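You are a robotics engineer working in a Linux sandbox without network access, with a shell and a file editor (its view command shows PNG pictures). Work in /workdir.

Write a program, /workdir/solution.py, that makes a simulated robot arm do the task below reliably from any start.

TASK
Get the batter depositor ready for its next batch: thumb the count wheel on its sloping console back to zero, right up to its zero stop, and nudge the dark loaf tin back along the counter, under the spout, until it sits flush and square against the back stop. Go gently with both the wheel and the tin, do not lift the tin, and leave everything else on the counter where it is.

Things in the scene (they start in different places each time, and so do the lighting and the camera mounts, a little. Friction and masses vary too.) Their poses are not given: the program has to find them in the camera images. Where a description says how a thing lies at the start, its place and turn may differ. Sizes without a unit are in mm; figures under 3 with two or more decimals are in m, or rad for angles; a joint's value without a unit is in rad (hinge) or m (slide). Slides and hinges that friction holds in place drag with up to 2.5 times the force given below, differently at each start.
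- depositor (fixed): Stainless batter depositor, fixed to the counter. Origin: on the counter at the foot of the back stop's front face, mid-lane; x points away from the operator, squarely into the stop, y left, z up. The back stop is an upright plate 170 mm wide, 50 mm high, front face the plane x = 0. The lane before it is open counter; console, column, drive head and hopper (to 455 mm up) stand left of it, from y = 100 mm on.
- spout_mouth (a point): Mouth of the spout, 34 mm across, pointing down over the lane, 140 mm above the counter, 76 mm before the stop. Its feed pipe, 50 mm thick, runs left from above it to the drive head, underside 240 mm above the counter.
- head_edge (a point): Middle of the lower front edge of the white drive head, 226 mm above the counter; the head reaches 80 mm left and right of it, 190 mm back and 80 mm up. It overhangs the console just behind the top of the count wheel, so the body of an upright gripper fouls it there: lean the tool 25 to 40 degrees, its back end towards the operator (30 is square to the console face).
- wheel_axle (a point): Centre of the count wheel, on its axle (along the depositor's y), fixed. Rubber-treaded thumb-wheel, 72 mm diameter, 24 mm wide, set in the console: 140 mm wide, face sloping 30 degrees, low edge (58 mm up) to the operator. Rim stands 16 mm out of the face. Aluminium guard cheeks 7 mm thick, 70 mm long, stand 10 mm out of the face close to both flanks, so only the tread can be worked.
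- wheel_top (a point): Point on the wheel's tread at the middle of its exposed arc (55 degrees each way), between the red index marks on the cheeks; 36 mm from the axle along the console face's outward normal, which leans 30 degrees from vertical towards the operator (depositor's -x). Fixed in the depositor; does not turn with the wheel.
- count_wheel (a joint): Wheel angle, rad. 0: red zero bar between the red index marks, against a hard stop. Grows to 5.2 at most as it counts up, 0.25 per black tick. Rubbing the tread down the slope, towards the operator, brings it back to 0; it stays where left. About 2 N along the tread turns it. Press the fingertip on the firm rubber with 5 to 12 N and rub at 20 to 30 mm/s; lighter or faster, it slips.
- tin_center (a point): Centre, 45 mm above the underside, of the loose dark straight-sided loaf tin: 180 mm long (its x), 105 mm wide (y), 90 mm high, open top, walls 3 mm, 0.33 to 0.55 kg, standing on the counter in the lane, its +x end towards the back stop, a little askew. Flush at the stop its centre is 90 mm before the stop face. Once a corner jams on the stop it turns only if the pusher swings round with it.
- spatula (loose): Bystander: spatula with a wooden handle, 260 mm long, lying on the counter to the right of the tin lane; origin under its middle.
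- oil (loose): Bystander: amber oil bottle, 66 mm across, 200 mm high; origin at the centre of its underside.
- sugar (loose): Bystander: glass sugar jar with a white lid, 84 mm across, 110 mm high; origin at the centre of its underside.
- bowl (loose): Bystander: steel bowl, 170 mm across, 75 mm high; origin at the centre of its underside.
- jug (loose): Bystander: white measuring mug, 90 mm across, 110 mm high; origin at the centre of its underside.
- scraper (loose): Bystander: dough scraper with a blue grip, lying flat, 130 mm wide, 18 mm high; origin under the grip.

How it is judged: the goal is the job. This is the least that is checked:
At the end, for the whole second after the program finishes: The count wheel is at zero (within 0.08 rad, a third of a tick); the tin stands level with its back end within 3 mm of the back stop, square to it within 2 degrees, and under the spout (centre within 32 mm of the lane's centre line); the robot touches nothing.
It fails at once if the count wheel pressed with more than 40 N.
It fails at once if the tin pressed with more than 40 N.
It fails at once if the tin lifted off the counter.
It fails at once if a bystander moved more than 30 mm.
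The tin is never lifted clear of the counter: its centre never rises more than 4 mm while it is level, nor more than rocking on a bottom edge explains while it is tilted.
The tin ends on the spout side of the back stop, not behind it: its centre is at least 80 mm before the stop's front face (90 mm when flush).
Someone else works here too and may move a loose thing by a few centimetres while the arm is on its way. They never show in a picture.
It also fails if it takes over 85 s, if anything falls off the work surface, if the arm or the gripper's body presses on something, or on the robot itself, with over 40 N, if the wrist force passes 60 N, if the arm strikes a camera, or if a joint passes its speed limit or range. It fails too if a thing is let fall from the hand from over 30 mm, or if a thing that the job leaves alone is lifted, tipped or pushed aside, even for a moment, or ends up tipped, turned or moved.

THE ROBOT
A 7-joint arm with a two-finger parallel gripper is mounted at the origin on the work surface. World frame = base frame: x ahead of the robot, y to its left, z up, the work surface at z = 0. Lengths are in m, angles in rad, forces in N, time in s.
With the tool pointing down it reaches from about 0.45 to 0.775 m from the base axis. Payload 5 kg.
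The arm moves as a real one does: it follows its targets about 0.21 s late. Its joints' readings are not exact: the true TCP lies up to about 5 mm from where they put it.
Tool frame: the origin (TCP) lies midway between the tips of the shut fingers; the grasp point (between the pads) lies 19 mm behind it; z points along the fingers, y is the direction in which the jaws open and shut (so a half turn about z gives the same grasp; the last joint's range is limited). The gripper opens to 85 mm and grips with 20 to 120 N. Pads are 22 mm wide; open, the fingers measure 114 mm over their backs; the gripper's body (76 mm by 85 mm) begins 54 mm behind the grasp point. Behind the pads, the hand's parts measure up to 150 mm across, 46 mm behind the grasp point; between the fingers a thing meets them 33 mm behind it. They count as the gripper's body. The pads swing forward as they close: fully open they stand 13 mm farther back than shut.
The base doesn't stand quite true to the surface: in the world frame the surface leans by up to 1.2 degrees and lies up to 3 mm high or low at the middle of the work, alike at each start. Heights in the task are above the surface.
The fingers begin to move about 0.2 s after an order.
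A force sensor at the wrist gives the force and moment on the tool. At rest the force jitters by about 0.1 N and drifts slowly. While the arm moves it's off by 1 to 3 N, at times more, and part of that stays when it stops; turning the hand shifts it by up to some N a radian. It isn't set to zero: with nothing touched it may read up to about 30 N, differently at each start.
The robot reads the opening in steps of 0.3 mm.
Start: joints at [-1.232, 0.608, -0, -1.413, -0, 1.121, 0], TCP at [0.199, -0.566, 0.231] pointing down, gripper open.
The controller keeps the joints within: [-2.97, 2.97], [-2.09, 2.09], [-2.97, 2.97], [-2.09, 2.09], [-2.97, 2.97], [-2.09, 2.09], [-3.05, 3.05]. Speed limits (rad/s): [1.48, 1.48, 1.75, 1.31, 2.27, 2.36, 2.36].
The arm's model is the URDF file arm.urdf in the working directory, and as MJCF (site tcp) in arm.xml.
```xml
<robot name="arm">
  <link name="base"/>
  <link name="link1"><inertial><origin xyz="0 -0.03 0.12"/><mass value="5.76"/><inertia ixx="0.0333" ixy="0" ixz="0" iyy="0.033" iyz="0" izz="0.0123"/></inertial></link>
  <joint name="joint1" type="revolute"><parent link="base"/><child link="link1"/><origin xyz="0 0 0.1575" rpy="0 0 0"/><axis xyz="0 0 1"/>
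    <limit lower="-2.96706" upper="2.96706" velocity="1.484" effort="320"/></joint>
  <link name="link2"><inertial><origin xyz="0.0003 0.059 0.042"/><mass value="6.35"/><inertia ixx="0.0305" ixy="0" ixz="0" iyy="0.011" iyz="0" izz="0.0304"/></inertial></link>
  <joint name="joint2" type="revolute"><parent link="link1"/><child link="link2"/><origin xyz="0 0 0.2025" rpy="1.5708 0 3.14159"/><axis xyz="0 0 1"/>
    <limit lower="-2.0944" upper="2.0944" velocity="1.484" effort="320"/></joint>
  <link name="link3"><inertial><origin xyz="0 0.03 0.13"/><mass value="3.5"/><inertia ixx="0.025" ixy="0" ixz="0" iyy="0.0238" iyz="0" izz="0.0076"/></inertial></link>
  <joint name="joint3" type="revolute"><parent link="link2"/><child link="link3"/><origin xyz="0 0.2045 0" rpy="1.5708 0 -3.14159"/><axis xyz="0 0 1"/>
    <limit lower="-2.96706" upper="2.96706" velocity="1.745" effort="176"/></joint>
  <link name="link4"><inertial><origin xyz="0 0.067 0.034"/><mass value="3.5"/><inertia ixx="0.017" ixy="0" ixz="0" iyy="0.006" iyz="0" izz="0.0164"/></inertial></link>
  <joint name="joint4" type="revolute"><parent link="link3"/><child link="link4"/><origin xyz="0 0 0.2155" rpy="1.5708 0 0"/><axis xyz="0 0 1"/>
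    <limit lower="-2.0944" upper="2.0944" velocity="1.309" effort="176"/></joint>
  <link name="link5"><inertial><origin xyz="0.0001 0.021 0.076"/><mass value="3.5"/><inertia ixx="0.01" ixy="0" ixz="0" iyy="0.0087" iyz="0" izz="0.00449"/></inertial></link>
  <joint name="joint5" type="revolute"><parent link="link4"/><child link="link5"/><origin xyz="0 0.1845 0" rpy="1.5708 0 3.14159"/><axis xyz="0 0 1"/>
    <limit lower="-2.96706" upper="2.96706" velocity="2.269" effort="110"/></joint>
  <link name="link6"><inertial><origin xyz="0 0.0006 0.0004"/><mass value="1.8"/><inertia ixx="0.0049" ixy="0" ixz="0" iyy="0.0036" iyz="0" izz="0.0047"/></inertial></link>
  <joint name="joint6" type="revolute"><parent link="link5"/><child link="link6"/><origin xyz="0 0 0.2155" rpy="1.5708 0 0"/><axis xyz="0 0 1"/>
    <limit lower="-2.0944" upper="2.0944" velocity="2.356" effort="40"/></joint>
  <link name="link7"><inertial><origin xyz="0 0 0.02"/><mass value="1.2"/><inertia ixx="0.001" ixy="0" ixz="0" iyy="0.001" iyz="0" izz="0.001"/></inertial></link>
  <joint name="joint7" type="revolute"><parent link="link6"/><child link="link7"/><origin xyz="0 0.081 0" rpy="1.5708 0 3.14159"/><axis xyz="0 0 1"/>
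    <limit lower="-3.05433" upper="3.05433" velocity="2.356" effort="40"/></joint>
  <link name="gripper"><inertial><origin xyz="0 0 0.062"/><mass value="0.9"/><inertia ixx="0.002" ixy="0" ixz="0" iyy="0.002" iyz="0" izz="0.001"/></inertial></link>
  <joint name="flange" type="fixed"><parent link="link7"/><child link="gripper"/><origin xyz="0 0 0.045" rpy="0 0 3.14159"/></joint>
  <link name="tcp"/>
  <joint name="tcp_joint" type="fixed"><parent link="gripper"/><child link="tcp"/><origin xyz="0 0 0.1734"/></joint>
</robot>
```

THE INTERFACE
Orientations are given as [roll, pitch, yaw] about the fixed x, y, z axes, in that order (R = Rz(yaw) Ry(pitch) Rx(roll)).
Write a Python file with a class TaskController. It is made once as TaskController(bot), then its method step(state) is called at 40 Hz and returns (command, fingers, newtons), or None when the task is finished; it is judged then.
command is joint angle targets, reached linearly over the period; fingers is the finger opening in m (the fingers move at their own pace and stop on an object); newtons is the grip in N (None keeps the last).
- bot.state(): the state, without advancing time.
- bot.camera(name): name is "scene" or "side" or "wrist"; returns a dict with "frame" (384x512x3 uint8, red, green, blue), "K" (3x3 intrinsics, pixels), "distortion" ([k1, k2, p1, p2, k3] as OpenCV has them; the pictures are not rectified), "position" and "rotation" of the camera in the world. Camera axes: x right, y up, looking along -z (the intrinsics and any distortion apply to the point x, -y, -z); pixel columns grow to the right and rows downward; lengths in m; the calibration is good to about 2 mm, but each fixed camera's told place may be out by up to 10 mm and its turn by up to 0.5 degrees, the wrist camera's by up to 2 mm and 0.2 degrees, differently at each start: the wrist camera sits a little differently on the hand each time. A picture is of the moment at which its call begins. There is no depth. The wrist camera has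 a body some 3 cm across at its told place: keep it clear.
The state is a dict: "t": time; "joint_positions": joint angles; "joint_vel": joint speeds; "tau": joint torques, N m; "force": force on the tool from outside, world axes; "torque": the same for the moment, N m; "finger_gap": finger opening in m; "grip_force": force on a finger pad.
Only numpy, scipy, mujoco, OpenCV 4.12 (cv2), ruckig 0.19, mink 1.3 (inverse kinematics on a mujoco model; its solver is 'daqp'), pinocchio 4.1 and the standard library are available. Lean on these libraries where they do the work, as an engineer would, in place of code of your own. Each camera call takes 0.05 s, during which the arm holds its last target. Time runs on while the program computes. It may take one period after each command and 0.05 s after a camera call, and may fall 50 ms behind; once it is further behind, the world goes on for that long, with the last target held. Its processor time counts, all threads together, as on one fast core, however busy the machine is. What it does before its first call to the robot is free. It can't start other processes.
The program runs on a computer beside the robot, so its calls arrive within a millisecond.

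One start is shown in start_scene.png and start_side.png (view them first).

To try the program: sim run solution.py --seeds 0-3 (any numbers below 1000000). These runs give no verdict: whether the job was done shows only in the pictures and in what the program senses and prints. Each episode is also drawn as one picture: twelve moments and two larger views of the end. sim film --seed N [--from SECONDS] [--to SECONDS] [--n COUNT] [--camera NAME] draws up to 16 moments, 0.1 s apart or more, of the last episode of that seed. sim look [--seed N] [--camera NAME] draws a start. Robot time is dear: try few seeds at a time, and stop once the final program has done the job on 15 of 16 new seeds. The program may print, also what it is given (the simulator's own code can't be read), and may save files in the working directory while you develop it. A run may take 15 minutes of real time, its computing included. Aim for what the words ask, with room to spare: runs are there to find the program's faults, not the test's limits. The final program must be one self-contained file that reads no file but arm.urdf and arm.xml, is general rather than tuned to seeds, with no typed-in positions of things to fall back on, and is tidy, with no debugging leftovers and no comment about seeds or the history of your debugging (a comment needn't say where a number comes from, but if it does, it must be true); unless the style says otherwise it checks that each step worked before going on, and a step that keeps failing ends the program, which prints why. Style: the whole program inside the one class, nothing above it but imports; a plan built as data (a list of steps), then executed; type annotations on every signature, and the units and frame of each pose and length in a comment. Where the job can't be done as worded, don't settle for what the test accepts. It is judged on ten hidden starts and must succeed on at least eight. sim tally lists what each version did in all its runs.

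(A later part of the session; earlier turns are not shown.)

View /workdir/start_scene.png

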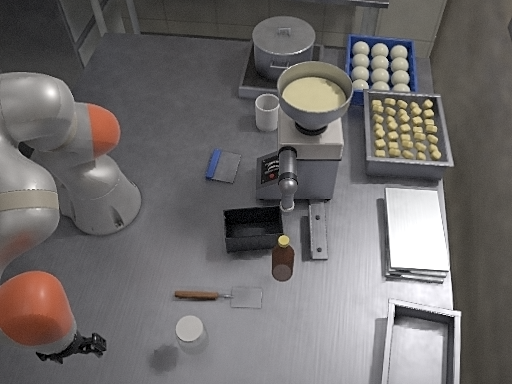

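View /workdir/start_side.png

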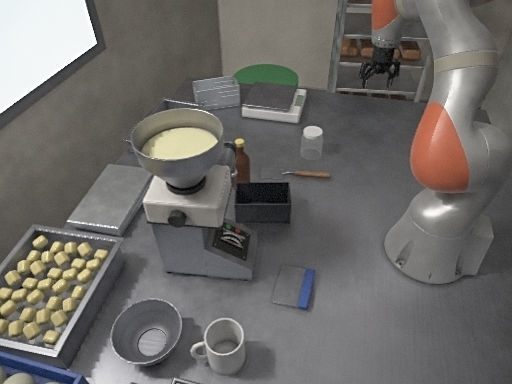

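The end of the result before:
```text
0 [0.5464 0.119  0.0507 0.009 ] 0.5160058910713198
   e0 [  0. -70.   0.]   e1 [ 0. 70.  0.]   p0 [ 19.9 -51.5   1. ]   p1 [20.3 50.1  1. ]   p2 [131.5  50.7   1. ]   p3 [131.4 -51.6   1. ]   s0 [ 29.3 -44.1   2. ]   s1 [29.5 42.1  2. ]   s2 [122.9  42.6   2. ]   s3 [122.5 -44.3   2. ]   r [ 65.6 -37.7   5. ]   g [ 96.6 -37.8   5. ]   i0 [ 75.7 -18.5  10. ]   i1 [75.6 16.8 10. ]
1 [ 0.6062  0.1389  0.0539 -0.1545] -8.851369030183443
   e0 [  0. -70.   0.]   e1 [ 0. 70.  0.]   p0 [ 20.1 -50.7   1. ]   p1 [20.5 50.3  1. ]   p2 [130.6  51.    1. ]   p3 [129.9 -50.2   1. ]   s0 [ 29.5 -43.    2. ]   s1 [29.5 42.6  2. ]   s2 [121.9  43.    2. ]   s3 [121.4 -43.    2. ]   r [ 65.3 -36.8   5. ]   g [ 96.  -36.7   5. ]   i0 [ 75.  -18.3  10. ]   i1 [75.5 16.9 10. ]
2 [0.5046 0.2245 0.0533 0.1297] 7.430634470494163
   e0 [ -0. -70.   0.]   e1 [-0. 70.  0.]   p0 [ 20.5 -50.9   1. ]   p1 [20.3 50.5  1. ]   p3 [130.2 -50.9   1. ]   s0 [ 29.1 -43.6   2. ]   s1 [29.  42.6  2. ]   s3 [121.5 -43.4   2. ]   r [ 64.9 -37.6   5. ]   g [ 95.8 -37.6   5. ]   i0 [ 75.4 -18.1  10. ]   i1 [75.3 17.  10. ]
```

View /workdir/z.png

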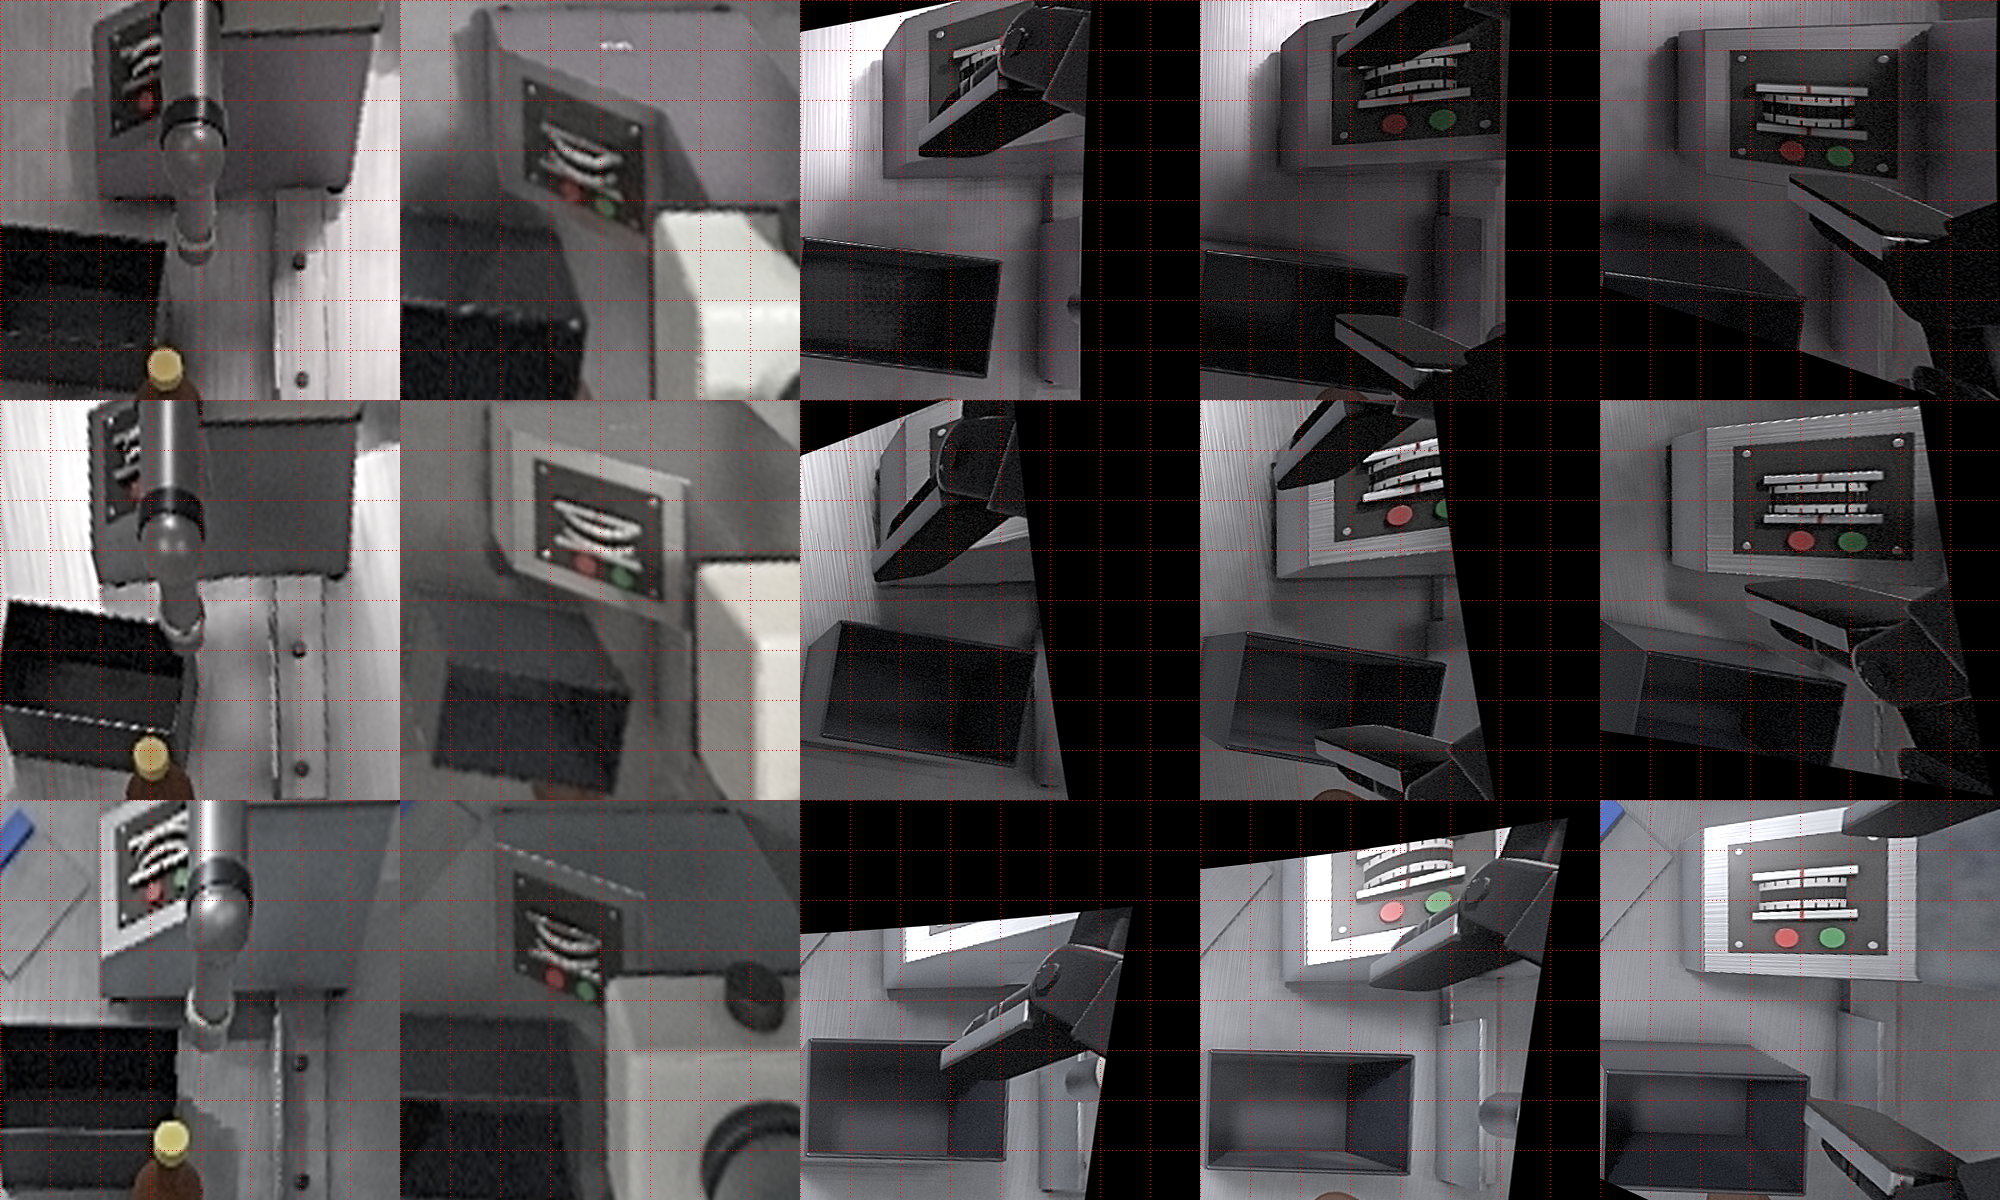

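```bash
cd /workdir; cat > dev/chk.py <<'E'
from dev.u import *
from dev.kin import *
F=sorted(glob.glob('data/p1*'));O=[pickle.load(open(f,'rb')) for f in F]
d=mujoco.MjData(m)
for o in O:
  for c in o[2:]:
    d.qpos[:]=c['st']['joint_positions'];mujoco.mj_kinematics(m,d);p=d.site_xpos[0];R=d.site_xmat[0].reshape(3,3)
    print(p,R.T@(c['position']-p),Ro.from_matrix(R.T@Rc(c)).as_euler('xyz',degrees=True),c['st']['force'])
P=[(0.5464,0.119,.009),(0.6062,0.1389,-.1545),(0.5046,0.2245,.1297)]
T=[]
for o,(x,y,a) in zip(O,P):
    R=Ro.from_euler('z',a).as_matrix();org=np.array([x,y,0])+R@[.175,-.17,0];row=[]
    for v,ax,val in [(0,1,.09),(1,1,.25),(1,2,.455)]:
        X,Z=np.meshgrid(np.arange(-.25,.2,.001),np.arange(.45,0,-.001))
        Q=np.c_[X.ravel(),np.full(X.size,val),Z.ravel()] if ax==1 else np.c_[X.ravel(),Z.ravel()-.05,np.full(X.size,val)]
        u=proj(o[v],Q@R.T+org).reshape(*X.shape,2).astype('f4');im=cv2.remap(o[v]['frame'],u[...,0],u[...,1],cv2.INTER_CUBIC)
        for g in range(0,450,50): im[::4,g]=(255,0,0);im[g,::4]=(255,0,0)
        row.append(im)
    T.append(cv2.hconcat(row))
cv2.imwrite('z.png',cv2.vconcat(T)[...,::-1])
E
python -m dev.chk
```

View /workdir/z.png

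```text
[ 0.4303 -0.0799  0.2998] [ 0.077  -0.0044 -0.1423] [-17.5999   0.0556  89.984 ] [ 2.4335 -0.8476  0.0897]
[0.44   0.0198 0.26  ] [ 0.077  -0.0045 -0.1423] [-17.5892   0.0524  89.9656] [ 2.3863 -0.4095  0.1564]
[0.45   0.1696 0.27  ] [ 0.0769 -0.0046 -0.1423] [-17.5899   0.0514  89.9666] [ 2.3872 -0.4055  0.1426]
[0.45   0.18   0.2102] [ 0.077  -0.0044 -0.1424] [-17.6132   0.0548  89.9691] [ 2.5953 -0.5963 -0.1196]
[0.45 0.18 0.21] [ 0.077  -0.0044 -0.1423] [-17.6      0.0545  89.9685] [ 2.6495 -0.7581  0.0417]
[ 0.4303 -0.0799  0.2998] [ 0.077  -0.0044 -0.1423] [-17.5994   0.0555  89.9839] [-0.6302 -2.4222 -8.0966]
[0.44   0.0199 0.26  ] [ 0.077  -0.0045 -0.1423] [-17.5891   0.0525  89.9661] [-0.8724 -2.4978 -8.4926]
[0.45   0.1696 0.27  ] [ 0.0769 -0.0046 -0.1423] [-17.59     0.0515  89.9663] [-0.88   -2.1852 -8.3357]
[0.45   0.18   0.2102] [ 0.077  -0.0044 -0.1424] [-17.6132   0.055   89.969 ] [-1.2293 -2.2898 -8.2142]
[0.45 0.18 0.21] [ 0.077  -0.0044 -0.1423] [-17.6003   0.0545  89.9691] [-0.9354 -2.1124 -8.4123]
[ 0.4303 -0.0799  0.2998] [ 0.077  -0.0044 -0.1423] [-17.5995   0.0559  89.9841] [-0.7369 -4.9642 -2.5014]
[0.44   0.0198 0.26  ] [ 0.077  -0.0045 -0.1423] [-17.5888   0.053   89.9657] [-1.0106 -5.0833 -2.3658]
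[0.45   0.1696 0.27  ] [ 0.0769 -0.0046 -0.1423] [-17.5901   0.0513  89.9659] [-1.1442 -4.6665 -2.7012]
[0.45   0.18   0.2102] [ 0.077  -0.0044 -0.1424] [-17.6137   0.0553  89.9686] [-1.1019 -4.9583 -2.29  ]
[0.45 0.18 0.21] [ 0.077  -0.0044 -0.1423] [-17.6      0.0548  89.9684] [-1.1023 -4.9509 -2.4134]
```

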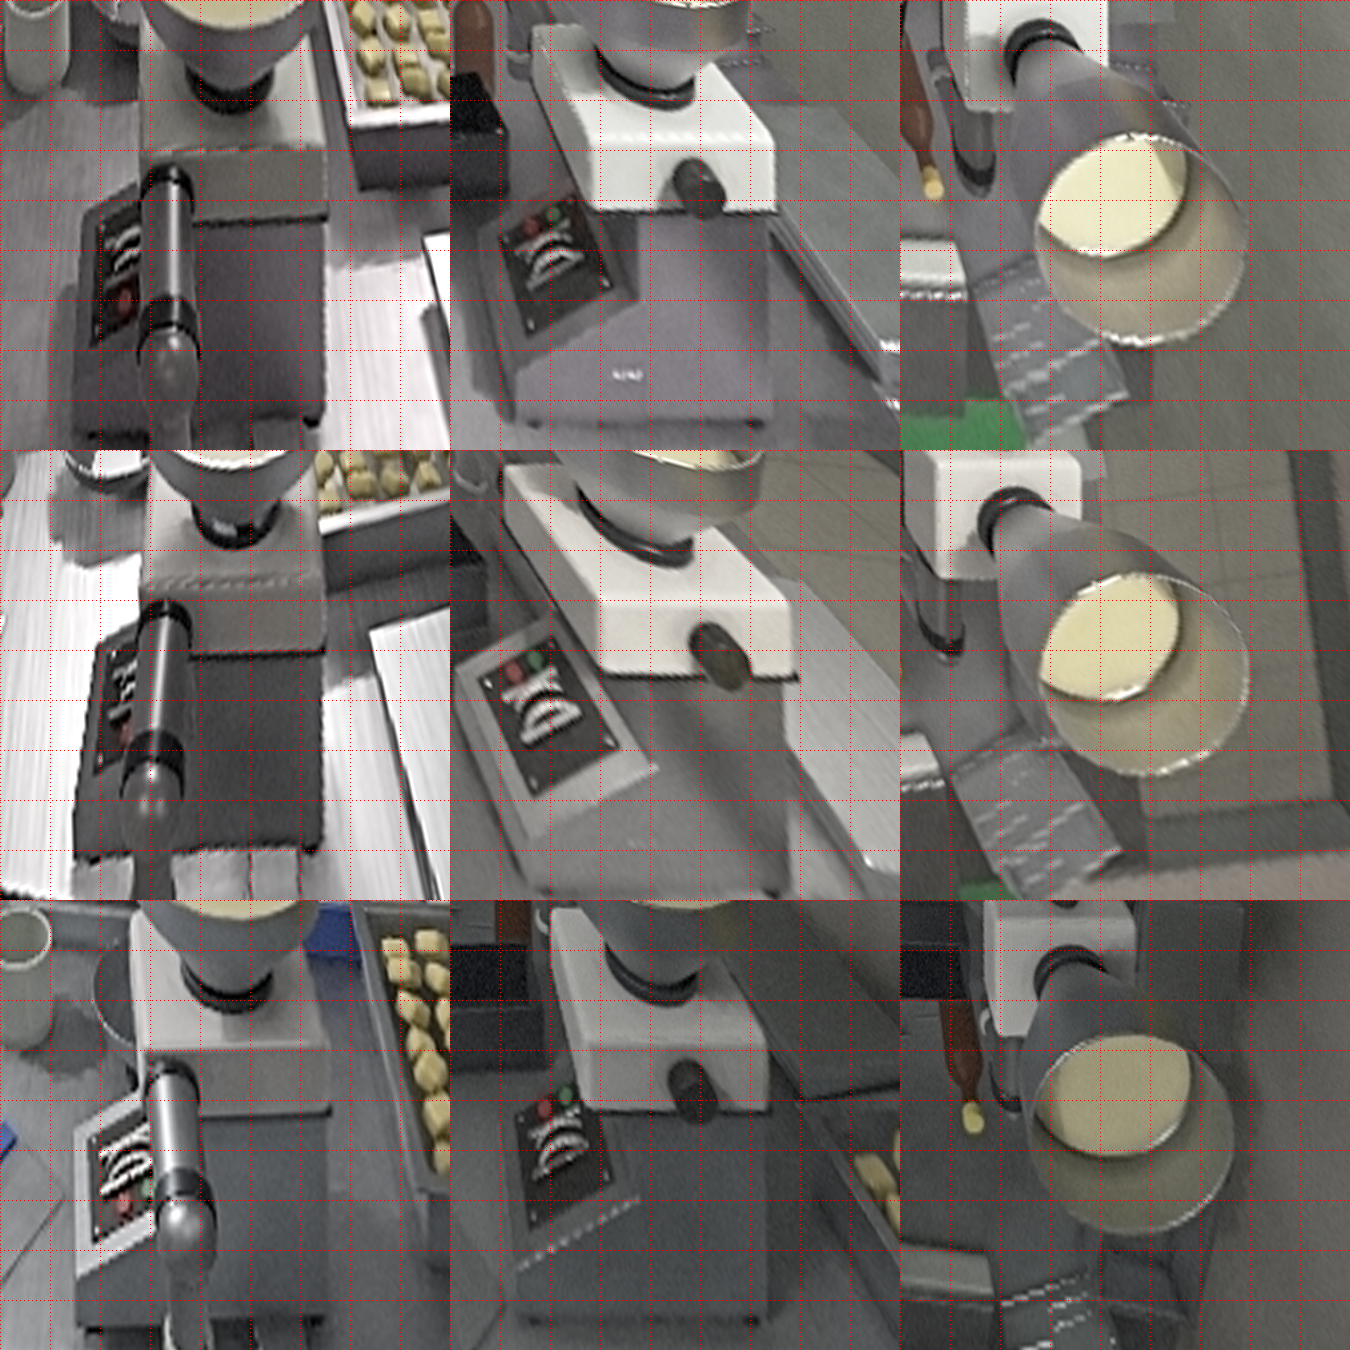

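```bash
cd /workdir; cat > solution.py <<'E'
from typing import Any, Callable, Generator, Iterator

import cv2
import mink
import mujoco
import numpy as np
import ruckig
from scipy.optimize import brentq, least_squares
from scipy.spatial.transform import Rotation


class TaskController:
    """Zeroes the depositor's count wheel, then nudges the loaf tin against the back stop.

    Lengths are in m, angles in rad, forces in N, times in s. Poses are 4x4 matrices. Frames:
      world      the robot's base frame.
      depositor  foot of the back stop, mid-lane; x into the stop, y left, z up.
      face       on the console face under the wheel top; x up the slope, y left, z out of it.
      tin        middle of the tin's underside; x along it towards the stop, z up.
      tool       TCP; z along the fingers, y along the jaws, x towards the wrist camera.
    The wrist camera is always kept on the operator's side, clear of the head and the spout.
    """

    class Failure(Exception):
        """A step did not work; the message says why."""

    Command = tuple[np.ndarray, float, None]
    Motion = Generator[Command, None, Any]
    Picture = dict[str, Any]

    # Arm.
    PERIOD = 0.025
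    SPEED_LIMITS = np.array([1.48, 1.48, 1.75, 1.31, 2.27, 2.36, 2.36])  # rad/s
    POSTURE = np.array([-0.4, 0.5, 0.6, -1.8, -0.4, 0.8, -2.6])  # elbow aside: joint 7 in range
    SHOULDER = np.array([0.0, 0.0, 0.36])  # world
    WRIST_BEHIND_TCP = 0.2994  # along the tool's z
    MIN_REACH = 0.422  # shoulder to wrist, with the elbow just inside its limit
    SETTLE = 0.4
    FORCE_ABORT = 28.0
    OPEN = 0.085
    PAD_HALF = 0.011  # half a pad's width, tool x
    BODY_HALF = 0.0425  # half the gripper body's larger width

    # Depositor; points are in the depositor frame unless noted.
    SLOPE = np.radians(30)
    FACE_ORIGIN = np.array([-0.110, 0.170, 0.0955])
    HEAD_EDGE = np.array([-0.108, 0.170, 0.226])
    PANEL_HALF = (0.055, 0.050)  # dark panel, face x and y
    RED_BUTTON = np.array([-0.010, -0.037, 0.005])  # face
    GREEN_BUTTON = np.array([0.020, -0.037, 0.005])  # face
    BUTTON_RADIUS = 0.008
    AXLE = np.array([0.0, 0.0, -0.020])  # face
    WHEEL_RADIUS = 0.036
    CHEEK_TOP = 0.010  # face z
    CHEEK_MID = 0.0175  # face y, on either side
    SCALE_MID = 0.0085  # white scale bands of the tread, face y, on either side

    # Rubbing the wheel.
    RUB_LEAN = np.radians(33)
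    RUB_HALF_STROKE = 0.022  # fingertip travel to either side of the axle
    RUB_SPEED = 0.024
    RUB_FORCE = 8.5
    RUB_HOVER = 0.007  # fingertip above the tread between strokes
    TREAD_STIFFNESS = 10e3  # N/m
    ZERO_TOLERANCE = 0.04
    MAX_STROKES = 9

    # Pushing the tin.
    TIN_HALF = (0.090, 0.0525)  # tin x and y
    TIN_HEIGHT = 0.090
    PUSH_OPENING = 0.070
    PUSH_TIP_HEIGHT = 0.060  # above the counter
    PUSH_STANDOFF = 0.015  # pads behind the tin as they come down
    PUSH_SPEED = 0.025
    SEAT_SPEED = 0.004
    SEAT_FORCE = 11.0
    GAP_TOLERANCE = 0.003
    SQUARE_TOLERANCE = np.radians(1.2)
    LANE_TOLERANCE = 0.029

    def __init__(self, bot: Any) -> None:
        self.bot = bot
        self.model = mujoco.MjModel.from_xml_path("arm.xml")
        self.solver = mink.Configuration(self.model)
        self.reader = mink.Configuration(self.model)
        self.tcp_task = mink.FrameTask("tcp", "site", 1.0, 0.5, lm_damping=1e-3)
        self.elbow_task = mink.PostureTask(self.model, np.array([0, 0, 0.01, 0, 0, 0, 0]))
        self.elbow_task.set_target(self.POSTURE)
        self.limits = [mink.ConfigurationLimit(self.model, min_distance_from_limits=0.015)]
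        self.face = self.pose(self.FACE_ORIGIN, pitch=-self.SLOPE)  # in the depositor frame

        self.state = bot.state()
        self.joints = np.array(self.state["joint_positions"])  # last joint targets
        self.opening = self.OPEN
        self.force_zero = np.array(self.state["force"])  # world
        self.depositor = np.eye(4)  # in the world frame, once found
        self.console_views: list[TaskController.Picture] = []
        self.tin = np.zeros(3)  # x, y, yaw in the depositor frame, once found

        # Name, action, number of attempts. An action raises Failure unless its check passes.
        self.plan = [
            ("find the depositor", self.find_depositor, 3),
            ("measure the console", self.measure_console, 2),
            ("zero the count wheel", self.zero_wheel, 2),
            ("find the tin", self.find_tin, 2),
            ("seat the tin", self.seat_tin, 3),
        ]
        self.program = self.execute()

    def step(self, state: dict[str, Any]) -> Command | None:
        self.state = state
        return next(self.program, None)

    def execute(self) -> Motion:
        for name, action, attempts in self.plan:
            for attempt in range(attempts):
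                try:
                    yield from action(attempt)
                    break
                except self.Failure as failure:
                    print(f"{name}, attempt {attempt + 1}: {failure}")
            else:
                print(f"Stopped: could not {name}.")
                return
        print("Done: the wheel is at zero and the tin is against the stop.")

    # ------------------------------------------------------------------ steps

    def find_depositor(self, attempt: int) -> Motion:
        """Survey the counter from high up, panning on each new attempt."""
        pan = self.pose(np.zeros(3), yaw=(0.15, 0.40, -0.10)[attempt])
        yield from self.travel(pan @ self.tool_pose(np.array([0.43, 0.0, 0.36]), lean=0.3))
        picture = yield from self.photograph()
        self.console_views = [picture]
        self.depositor = self.fit_console(self.depositor_from_buttons(picture))

    def measure_console(self, attempt: int) -> Motion:
        """Add a close view of the console and fit the depositor's pose to all views."""
        tip = self.FACE_ORIGIN + [-0.055 - 0.01 * attempt, 0.0, 0.125]  # depositor
        yield from self.travel(self.within_reach(self.tool_pose(tip, lean=0.3), tip))
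        self.console_views.append((yield from self.photograph()))
        self.depositor = self.fit_console(self.depositor)

    def zero_wheel(self, attempt: int) -> Motion:
        """Rub the tread down the slope until the red bar stands between the index marks."""
        start, end = self.stroke_start(), -self.RUB_HALF_STROKE
        self.opening = 0.0
        yield from self.travel(self.rub_pose(0.0, 0.035))
        yield from self.wait(0.3)
        tread = 0.0  # how far the tread was felt above its seen place, along the tool
        try:
            yield from self.glide(lambda u: self.rub_pose(u * start, 0.035 - u * 0.025), 0.7)
            hover = 0.010
            for stroke in range(self.MAX_STROKES + 1):
                angle = self.read_wheel((yield from self.photograph()))
                if angle is not None and abs(angle) < self.ZERO_TOLERANCE:
                    return
                if stroke == self.MAX_STROKES:
                    raise self.Failure("the red bar does not come to the index marks")
                tread = yield from self.touch_tread(start, hover, tread, felt=stroke > 0)
                pressed = yield from self.rub(start, end, tread)
                hover = tread + self.RUB_HOVER
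                yield from self.glide(lambda u: self.rub_pose(end, pressed + u * (hover - pressed)), 0.35)
                yield from self.glide(lambda u: self.rub_pose(end + u * (start - end), hover), 0.7)
        finally:
            pass

    def find_tin(self, attempt: int) -> Motion:
        yield from self.travel(self.rub_pose(0.0, 0.035))
        self.opening = self.OPEN
        tip = self.FACE_ORIGIN + [-0.09, -0.03, 0.13]  # depositor
        yield from self.travel(self.within_reach(self.tool_pose(tip, lean=0.15), tip))
        yield from self.look_at_tin()

    def seat_tin(self, attempt: int) -> Motion:
        """Push the tin home with both fingers on its near end, then check it from above."""
        yield from self.push_tin()
        yield from self.look_at_tin()
        x, y, yaw = self.tin
        gap = -x - self.TIN_HALF[0]
        report = f"gap {gap * 1e3:.1f} mm, off centre {y * 1e3:.1f} mm, skew {np.degrees(yaw):.2f} deg"
        if gap > self.GAP_TOLERANCE or abs(yaw) > self.SQUARE_TOLERANCE or abs(y) > self.LANE_TOLERANCE:
            raise self.Failure(f"the tin is not home: {report}")
        print(f"Tin: {report}")

    # ------------------------------------------------------------------ wheel

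    def rub_pose(self, along: float, height: float) -> np.ndarray:
        """World pose of the tool, its flat tip `along` up-slope of the axle, `height` off the tread."""
        overhang = max(abs(along) - self.PAD_HALF, 0.0)
        radius = np.sqrt(self.WHEEL_RADIUS**2 - overhang**2) + height
        axle = self.apply(self.face, self.AXLE)
        tool = self.tool_pose(axle, lean=self.RUB_LEAN) @ self.pose(np.array([-along, 0.0, -radius]))
        return self.within_reach(tool, axle)

    def stroke_start(self) -> float:
        """The farthest up-slope fingertip place that leaves the gripper's body clear of the head."""
        head = self.apply(self.depositor, self.HEAD_EDGE)
        for along in np.arange(self.RUB_HALF_STROKE, -self.PAD_HALF, -0.001):
            to_head = self.apply(np.linalg.inv(self.rub_pose(along, 0.015)), head)  # tool
            if -to_head[0] > self.BODY_HALF + 0.007:
                return along
        raise self.Failure("the wheel is out of the arm's reach")

    def tread_force(self) -> float:
        return -self.force() @ self.tcp()[:3, 2]

    def touch_tread(self, along: float, height: float, tread: float, felt: bool) -> Motion:
        """Lower the tip until it presses; returns the height at which it does."""
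        self.tare()
        slow_from = tread + (0.002 if felt else 0.005)
        yield from self.glide(lambda u: self.rub_pose(along, height + u * (slow_from - height)), 0.3)
        height = slow_from
        while self.tread_force() < 3.0:
            height -= 0.004 * self.PERIOD
            if height < tread - 0.009:
                raise self.Failure("no tread under the fingertip")
            yield self.track(self.rub_pose(along, height))
        for _ in range(8):
            yield self.command()
        return height

    def rub(self, start: float, end: float, height: float) -> Motion:
        """One stroke down the slope at steady pressure; returns the last height."""
        for along in np.arange(start, end, -self.RUB_SPEED * self.PERIOD):
            height += (self.tread_force() - self.RUB_FORCE) / self.TREAD_STIFFNESS * self.PERIOD / 0.5
            yield self.track(self.rub_pose(along, height))
        yield from self.wait(0.1)
        return height

    def read_wheel(self, picture: Picture) -> float | None:
        """Angle of the red bar from the index marks, or None if the bar is not in sight."""
        face = self.depositor @ self.face
        sides = np.array([-1.0, 1.0])[:, None] * (1.0 + np.linspace(-0.15, 0.15, 5))
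        along = np.linspace(-0.008, 0.008, 81)
        cheeks = np.stack(np.broadcast_arrays(
            along[:, None], sides.ravel() * self.CHEEK_MID, self.CHEEK_TOP), axis=-1)
        index = self.red_peak(self.sample(picture, self.apply(face, cheeks)), along)
        if index is None:
            return None
        angles = np.linspace(-0.6, 0.3, 181)
        tread = np.stack(np.broadcast_arrays(
            self.WHEEL_RADIUS * np.sin(angles)[:, None] + index, sides.ravel() * self.SCALE_MID,
            self.WHEEL_RADIUS * np.cos(angles)[:, None]), axis=-1) + self.AXLE
        return self.red_peak(self.sample(picture, self.apply(face, tread)), angles)

    @staticmethod
    def red_peak(strip: np.ndarray, places: np.ndarray) -> float | None:
        """Middle of the red band across an RGB strip whose rows lie at `places`."""
        red, green, blue = strip.mean(axis=1).T
        redness = (red - (green + blue) / 2) / (red + 20.0)
        redness -= np.median(redness)
        if redness.max() < 0.15:
            return None
        return np.average(places, weights=np.maximum(redness - redness.max() / 2, 0.0))

    # ------------------------------------------------------------------ tin

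    def look_at_tin(self) -> Motion:
        self.opening = self.OPEN
        tip = np.array([-0.185, np.clip(self.tin[1], -0.03, 0.03), 0.26])  # depositor
        yield from self.travel(self.within_reach(self.tool_pose(tip), tip))
        self.tin = self.locate_tin((yield from self.photograph()))

    def push_pose(self, tin: np.ndarray, back: float = 0.0, up: float = 0.0) -> np.ndarray:
        """World pose of the tool, pads on the near end of a tin at `tin`, or `back` and `up` from there."""
        frame = self.tin_pose(tin)
        wall = -self.TIN_HALF[0] - back  # tin x
        tool = frame @ self.tool_pose(np.array([wall - self.PAD_HALF, 0.0, self.PUSH_TIP_HEIGHT + up]))
        return self.within_reach(tool, self.apply(frame, np.array([wall, 0.0, self.TIN_HEIGHT + up])))

    def stop_gap(self, tin: np.ndarray) -> float:
        """Distance from the tin's leading corner to the stop."""
        return -tin[0] - self.TIN_HALF[0] * np.cos(tin[2]) - self.TIN_HALF[1] * abs(np.sin(tin[2]))

    def steer(self, tin: np.ndarray, distance: float) -> np.ndarray:
        """The tin's pose `distance` further on: squared first, centred as far as friction allows."""
        _, y, yaw = tin
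        half = self.TIN_HALF[0]
        runway = max(self.stop_gap(tin) - 0.012, 0.008)
        turn = np.clip(-yaw / runway * half, -0.55, 0.55)  # curvature times half the length
        slip = -(y + half * np.sin(yaw)) / max(runway, 0.03) - yaw  # sideways slip of the far end
        slip = np.clip(np.clip(slip, turn - 0.35, turn + 0.35), -0.3, 0.3) - turn
        heading = np.array([np.cos(yaw) - slip * np.sin(yaw), np.sin(yaw) + slip * np.cos(yaw)])
        return tin + distance * np.append(heading, turn / half)

    def push_force(self) -> float:
        return -self.force() @ self.depositor[:3, 0]

    def push_tin(self) -> Motion:
        tin = self.tin
        self.opening = self.PUSH_OPENING
        yield from self.travel(self.push_pose(tin, self.PUSH_STANDOFF, 0.055))
        yield from self.wait(self.SETTLE)
        self.tare()
        yield from self.glide(lambda u: self.push_pose(tin, self.PUSH_STANDOFF, 0.055 * (1 - u)), 1.6)
        yield from self.wait(0.3)
        self.tare()
        yield from self.glide(lambda u: self.push_pose(tin, self.PUSH_STANDOFF * (1 - u)), 1.0)
        while self.push_force() < self.SEAT_FORCE:
            gap = self.stop_gap(tin)
            if gap < -0.012:
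                break
            speed = np.clip((gap - 0.005) * 2.0, self.SEAT_SPEED, self.PUSH_SPEED)
            tin = self.steer(tin, speed * self.PERIOD)
            yield self.track(self.push_pose(tin))
        yield from self.wait(0.5)
        yield from self.glide(lambda u: self.push_pose(tin, u * self.PUSH_STANDOFF), 0.7)
        yield from self.glide(lambda u: self.push_pose(tin, self.PUSH_STANDOFF, u * 0.055), 0.6)
        self.tin = tin

    # ------------------------------------------------------------------ vision

    def photograph(self) -> Motion:
        """Let the arm come to rest and take a wrist picture; `pose` has OpenCV's camera axes, in the world."""
        yield from self.wait(self.SETTLE)
        picture = self.bot.camera("wrist")
        pose = np.eye(4)
        pose[:3, :3] = Rotation.from_euler("xyz", picture["rotation"]).as_matrix() * [1, -1, -1]
        pose[:3, 3] = picture["position"]
        return {"image": np.asarray(picture["frame"], np.float32), "pose": pose,
                "K": np.asarray(picture["K"]), "distortion": np.asarray(picture["distortion"])}

    def project(self, picture: Picture, points: np.ndarray) -> np.ndarray:
        """Pixels of world points."""
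        local = self.apply(np.linalg.inv(picture["pose"]), points)
        x, y = local[..., 0] / local[..., 2], local[..., 1] / local[..., 2]
        k1, k2, p1, p2, k3 = picture["distortion"]
        r2 = x * x + y * y
        radial = 1 + r2 * (k1 + r2 * (k2 + r2 * k3))
        bent = np.stack([x * radial + 2 * p1 * x * y + p2 * (r2 + 2 * x * x),
                         y * radial + 2 * p2 * x * y + p1 * (r2 + 2 * y * y)], axis=-1)
        return bent @ picture["K"][:2, :2].T + picture["K"][:2, 2]

    def sample(self, picture: Picture, grid: np.ndarray) -> np.ndarray:
        """RGB values at a 2-D grid of world points."""
        pixels = self.project(picture, grid).astype(np.float32)
        return cv2.remap(picture["image"], pixels, None, cv2.INTER_LINEAR, borderMode=cv2.BORDER_REPLICATE)

    def in_sight(self, picture: Picture, points: np.ndarray) -> np.ndarray:
        """Which world points are inside the picture and clear of the open fingers in its lower corners."""
        pixels = self.project(picture, points)
        column, row = pixels[..., 0], pixels[..., 1]
        inside = (column > 2) & (column < 509) & (row > 2) & (row < 381)
        return inside & ((row < 258) | ((column > 160) & (column < 368)))

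    def shade(self, picture: Picture, grid: np.ndarray) -> np.ndarray:
        """Log brightness at a grid of world points, so that contrast does not depend on the lighting."""
        return np.log(self.sample(picture, grid).mean(axis=-1) + 12.0)

    def depositor_from_buttons(self, picture: Picture) -> np.ndarray:
        """Rough world pose of the depositor from its red and green buttons."""
        image = cv2.blur(picture["image"], (3, 3))
        eye = picture["pose"][:3, 3]
        buttons = [self.apply(self.face, button) for button in (self.RED_BUTTON, self.GREEN_BUTTON)]
        found = []
        for channel, ratio, button in ((0, 1.4, buttons[0]), (1, 1.2, buttons[1])):
            others = np.delete(image, channel, axis=2).max(axis=2)
            mask = image[..., channel] > ratio * others + 5.0
            _, _, stats, centres = cv2.connectedComponentsWithStats(mask.astype(np.uint8))
            flat = cv2.undistortPoints(centres[:, None], picture["K"], picture["distortion"])[:, 0]
            rays = np.c_[flat, np.ones(len(flat))] @ picture["pose"][:3, :3].T
            depths = (button[2] - eye[2]) / rays[:, 2]
            radii = np.sqrt(stats[:, cv2.CC_STAT_AREA] / np.pi) * depths / picture["K"][0, 0]
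            found.append((eye + rays * depths[:, None])[abs(radii / self.BUTTON_RADIUS - 1) < 0.4])
        spacing = np.linalg.norm(buttons[1] - buttons[0])
        for red in found[0]:
            for green in found[1]:
                if abs(np.linalg.norm(green - red) - spacing) < 0.006:
                    yaw = np.arctan2(green[1] - red[1], green[0] - red[0])
                    return self.pose(red, yaw=yaw) @ self.pose(-buttons[0])
        raise self.Failure("the console's buttons are not in sight")

    def find_edges(self, picture: Picture, frame: np.ndarray, half: tuple[float, float], reach: float,
                   sides: tuple[int, ...]) -> Iterator[np.ndarray]:
        """Edge points of a dark rectangle, of half sizes `half`, about the world pose `frame`.

        `sides` counts quarter turns from the frame's +x. Each row holds a point of the model's
        edge and its direction (both in `frame`), and the camera and the ray to the seen edge (world).
        """
        eye = picture["pose"][:3, 3]
        across = np.linspace(-reach, reach, 41)
        for side in sides:
            out = np.array([np.cos(side * np.pi / 2), np.sin(side * np.pi / 2), 0.0])
            along = np.cross([0.0, 0.0, 1.0], out)
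            extent = half[1 - side % 2] - 0.004
            count = int(extent / 0.005)
            line = out * half[side % 2] + np.linspace(-extent, extent, count * 8)[:, None] * along
            grid = self.apply(frame, line[:, None] + across[:, None] * out)
            profiles = self.shade(picture, grid).reshape(count, 8, -1).mean(axis=1)
            rises = np.gradient(cv2.GaussianBlur(profiles, (5, 1), 0), axis=1)
            clear = self.in_sight(picture, grid).reshape(count, -1).all(axis=1)
            for middle, rise in zip(line.reshape(count, 8, 3).mean(axis=1)[clear], rises[clear]):
                peak = rise.argmax()
                if not 0 < peak < len(rise) - 1 or rise[peak] / (across[1] - across[0]) < 35.0:
                    continue
                left, top, right = rise[peak - 1:peak + 2]
                offset = across[peak] + (across[1] - across[0]) * (left - right) / (2 * (left - 2 * top + right))
                yield np.array([middle, along, eye, self.apply(frame, middle + offset * out) - eye])

    def fit_rectangle(self, pictures: list[Picture], place: Callable[[np.ndarray], np.ndarray],
                      spread: np.ndarray, half: tuple[float, float], reaches: tuple[float, ...],
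                      sides: tuple[int, ...]) -> np.ndarray:
        """Fit the parameters of `place`, a dark rectangle's world pose; each is expected within `spread` of 0."""
        noise = 0.0004

        def misses(params: np.ndarray) -> np.ndarray:
            frame = place(params)
            point, direction = self.apply(frame, edges[:, 0]), edges[:, 1] @ frame[:3, :3].T
            normal = np.cross(direction, edges[:, 3])
            return np.sum((point - edges[:, 2]) * normal, axis=1) / np.linalg.norm(normal, axis=1) / noise

        params = np.zeros(len(spread))
        for reach in reaches:
            edges = np.array([edge for picture in pictures
                              for edge in self.find_edges(picture, place(params), half, reach, sides)])
            if len(edges) < 16:
                raise self.Failure("too few edges in the picture")
            params = least_squares(lambda p: np.append(misses(p), p / spread), params, x_scale=spread,
                                   loss="soft_l1", max_nfev=20).x
        if np.median(abs(misses(params))) > 2.0:
            raise self.Failure("the edges in the picture do not fit")
        return params

    def fit_console(self, guess: np.ndarray) -> np.ndarray:
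        """World pose of the depositor from the edges of the console's dark panel."""
        centre = self.apply(guess, self.FACE_ORIGIN)  # world
        yaw = np.arctan2(guess[1, 0], guess[0, 0])

        def place(p: np.ndarray) -> np.ndarray:
            return self.pose(centre + p[:3], yaw + p[3], p[4], p[5]) @ self.pose(np.zeros(3), pitch=-self.SLOPE)

        spread = np.array([0.02, 0.02, 0.01, 0.2, 0.01, 0.01])
        params = self.fit_rectangle(self.console_views, place, spread, self.PANEL_HALF,
                                    (0.009, 0.005, 0.0025), (0, 1, 2, 3))
        return place(params) @ np.linalg.inv(self.face)

    def locate_tin(self, picture: Picture) -> np.ndarray:
        """The tin's x, y, yaw in the depositor frame, from its rim seen from above."""
        cell = 0.002
        xs, ys = np.arange(-0.40, 0.03, cell), np.arange(-0.17, 0.17, cell)
        grid = self.apply(self.depositor, np.stack(np.broadcast_arrays(xs[:, None], ys, self.TIN_HEIGHT), axis=-1))
        shade = cv2.GaussianBlur(self.shade(picture, grid), (3, 3), 0)
        slopes = [(np.clip(slope, -0.2, 0.2) * self.in_sight(picture, grid)).astype(np.float32)
                  for slope in np.gradient(shade)]
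        x, y = np.mgrid[-55:56, -55:56] * cell
        best, guess = -np.inf, np.zeros(3)
        for yaw in np.radians(np.arange(-36, 37, 2)):
            u, v = x * np.cos(yaw) + y * np.sin(yaw), y * np.cos(yaw) - x * np.sin(yaw)
            body = np.clip(0.5 + np.minimum(self.TIN_HALF[0] - abs(u), self.TIN_HALF[1] - abs(v)) / cell, 0, 1)
            score = sum(cv2.filter2D(slope, -1, -kernel, borderType=cv2.BORDER_CONSTANT)
                        for slope, kernel in zip(slopes, np.gradient(body)))
            row, column = np.unravel_index(score.argmax(), score.shape)
            if score[row, column] > best:
                best, guess = score[row, column], np.array([xs[row], ys[column], yaw])

        def place(p: np.ndarray) -> np.ndarray:
            return self.depositor @ self.tin_pose(guess + p[:3]) @ self.pose(np.array([0, 0, self.TIN_HEIGHT + p[3]]))

        spread = np.array([0.01, 0.01, 0.1, 0.002])
        return guess + self.fit_rectangle([picture], place, spread, self.TIN_HALF, (0.006, 0.004), (0, 1, 3))[:3]

    # ------------------------------------------------------------------ geometry

    @staticmethod
    def pose(origin: np.ndarray, yaw: float = 0.0, pitch: float = 0.0, roll: float = 0.0) -> np.ndarray:
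        matrix = np.eye(4)
        matrix[:3, :3] = Rotation.from_euler("xyz", [roll, pitch, yaw]).as_matrix()
        matrix[:3, 3] = origin
        return matrix

    @staticmethod
    def apply(pose: np.ndarray, points: np.ndarray) -> np.ndarray:
        return points @ pose[:3, :3].T + pose[:3, 3]

    def tool_pose(self, tip: np.ndarray, lean: float = 0.0) -> np.ndarray:
        """The tool pointing down at `tip`, its back end leaning towards -x, the camera on that side."""
        return self.pose(tip, pitch=np.pi - lean)

    def tin_pose(self, tin: np.ndarray) -> np.ndarray:
        return self.pose(np.array([tin[0], tin[1], 0.0]), yaw=tin[2])

    def within_reach(self, tool: np.ndarray, pivot: np.ndarray) -> np.ndarray:
        """World pose of `tool`, tipped forward about `pivot` as far as the elbow needs; both in the depositor frame."""
        local = self.apply(np.linalg.inv(tool), pivot)

        def tipped(angle: float) -> np.ndarray:
            return self.depositor @ tool @ self.pose(local, pitch=angle) @ self.pose(-local)

        def spare(angle: float) -> float:
            wrist = self.apply(tipped(angle), np.array([0.0, 0.0, -self.WRIST_BEHIND_TCP]))
            return np.linalg.norm(wrist - self.SHOULDER) - self.MIN_REACH

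        if spare(0.0) >= 0.0:
            return tipped(0.0)
        if spare(0.5) < 0.0:
            raise self.Failure("the place is too close to the arm's base")
        return tipped(brentq(spare, 0.0, 0.5, xtol=1e-5))

    # ------------------------------------------------------------------ motion

    def tcp(self) -> np.ndarray:
        """World pose of the tool by the joints' readings."""
        self.reader.update(np.asarray(self.state["joint_positions"]))
        return self.reader.get_transform_frame_to_world("tcp", "site").as_matrix()

    def tare(self) -> None:
        self.force_zero = np.array(self.state["force"])

    def force(self) -> np.ndarray:
        """Force on the tool since the last tare, world axes."""
        return self.state["force"] - self.force_zero

    def solve(self, tool: np.ndarray, seed: np.ndarray) -> np.ndarray:
        """Joint angles for a world pose of the tool."""
        self.solver.update(seed)
        self.tcp_task.set_target(mink.SE3.from_matrix(tool))
        for _ in range(60):
            change = mink.solve_ik(self.solver, [self.tcp_task, self.elbow_task], 1.0, "daqp", 1e-6, limits=self.limits)
            self.solver.integrate_inplace(change / max(1.0, abs(change).max() / 0.3), 1.0)
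            if abs(change).max() < 1e-4:
                break
        if np.linalg.norm(self.tcp_task.compute_error(self.solver)) > 0.003:
            raise self.Failure("a pose is out of the arm's reach")
        return self.solver.q.copy()

    def command(self) -> Command:
        return self.joints.copy(), self.opening, None

    def track(self, tool: np.ndarray) -> Command:
        """The command towards a nearby world pose of the tool."""
        change = self.solve(tool, self.joints) - self.joints
        self.joints = self.joints + change / max(1.0, np.max(abs(change) / (0.7 * self.SPEED_LIMITS * self.PERIOD)))
        return self.command()

    def wait(self, duration: float) -> Motion:
        for _ in range(round(duration / self.PERIOD)):
            yield self.command()

    def glide(self, path: Callable[[float], np.ndarray], duration: float) -> Motion:
        """Follow the tool's world poses path(0..1), starting and stopping smoothly."""
        for u in np.linspace(0.0, 1.0, round(duration / self.PERIOD) + 1)[1:]:
            yield self.track(path(u * u * (3 - 2 * u)))

    def travel(self, tool: np.ndarray) -> Motion:
        """Move through free space, straight in joint space, to a world pose of the tool."""
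        request, trajectory = ruckig.InputParameter(7), ruckig.Trajectory(7)
        request.current_position = self.joints
        request.target_position = self.solve(tool, self.POSTURE)
        request.max_velocity = 0.65 * self.SPEED_LIMITS
        request.max_acceleration = 1.5 * self.SPEED_LIMITS
        request.max_jerk = 8.0 * self.SPEED_LIMITS
        request.synchronization = ruckig.Synchronization.Phase
        ruckig.Ruckig(7).calculate(request, trajectory)
        for t in np.arange(0.0, trajectory.duration, self.PERIOD) + self.PERIOD:
            self.joints = np.array(trajectory.at_time(min(t, trajectory.duration))[0])
            yield self.command()
E
cat > dev/off.py <<'E'
from dev.u import *
import time, solution
class Bot:
    def state(s): return dict(joint_positions=np.zeros(7),force=np.zeros(3))
def mk(): return solution.TaskController(Bot())
def pic(c):
    T=np.eye(4);T[:3,:3]=Rc(c);T[:3,3]=c['position']
    return dict(image=c['frame'].astype('f4'),pose=T,K=c['K'],distortion=c['distortion'])
def show(T): return np.r_[T[:3,3]*1000,Ro.from_matrix(T[:3,:3]).as_euler('xyz',degrees=True)].round(2)
if __name__=='__main__':
  for f in sorted(glob.glob('data/p1*')):
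    o=pickle.load(open(f,'rb'));s=mk();P=[pic(c) for c in o[2:6]]
    t=time.time();g=s.depositor_from_buttons(P[2]);print(show(g),time.time()-t)
    for V in ([2],[2,3],[1,2,3],[0,1,2,3]):
        s.console_views=[P[i] for i in V];t=time.time();g=s.depositor=s.fit_console(g);print(V,show(g),show(g@s.face)[:3],time.time()-t)
    for p in P[:2]:
        t=time.time();print(s.locate_tin(p)*[1e3,1e3,57.3],time.time()-t)
    print(s.read_wheel(P[2]),s.stroke_start())
E
python -m dev.off
```

```text
[719.65 -45.76  -0.     0.     0.     1.64] 0.02474045753479004
[2] [717.41 -48.59  -6.89   0.08   2.3    0.88] [608.76 119.64  93.19] 0.024366378784179688
[2, 3] [718.24 -48.21  -7.11   0.17   2.17   1.04] [608.9  119.55  93.01] 0.025983572006225586
[1, 2, 3] [709.95 -49.14  -5.15  -0.49   4.79   0.9 ] [605.5  120.03  97.76] 0.04012322425842285
[0, 1, 2, 3] [709.84 -49.02  -5.29  -0.44   4.85   0.94] [605.42 120.03  97.85] 0.04719352722167969
[-191.3614  -37.5906   -7.2838] 0.1896800994873047
[-202.6388  -35.2347   -7.0776] 0.18096494674682617
None 0.022
[748.65 -54.87   0.     0.     0.    -8.85] 0.02243351936340332
[2] [749.81 -54.31  -3.85   0.48   0.96  -8.47] [667.56 129.01  94.89] 0.029413938522338867
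[2, 3] [750.06 -53.92  -4.5    0.59   1.15  -8.32] [667.63 128.95  94.93] 0.026020288467407227
[1, 2, 3] [745.88 -56.61  -0.88  -0.58   1.52  -9.14] [666.94 129.26  95.78] 0.03454780578613281
[0, 1, 2, 3] [745.85 -56.62  -0.91  -0.58   1.53  -9.15] [666.95 129.26  95.76] 0.03994250297546387
[-166.0269  -31.0856   -8.683 ] 0.1916027069091797
[-157.5964  -33.4714   -9.0296] 0.19098210334777832
None 0.022
[696.86  76.93  -0.     0.     0.     7.32] 0.0233309268951416
[2] [691.71  77.43  -8.46   0.42   4.03   7.74] [566.92 231.33  95.76] 0.025307178497314453
[2, 3] [690.77  76.96  -7.64   0.3    4.21   7.76] [566.19 231.04  96.56] 0.02821207046508789
[1, 2, 3] [690.51  77.69  -9.31   0.52   4.79   8.  ] [566.45 231.04  96.58] 0.03428530693054199
[0, 1, 2, 3] [691.47  78.44  -9.62   0.74   4.48   8.14] [566.58 231.05  96.37] 0.04389786720275879
[-186.6488  -37.457    -1.5971] 0.18907928466796875
[-186.9699  -36.3035   -2.0968] 0.19098854064941406
None 0.022
```

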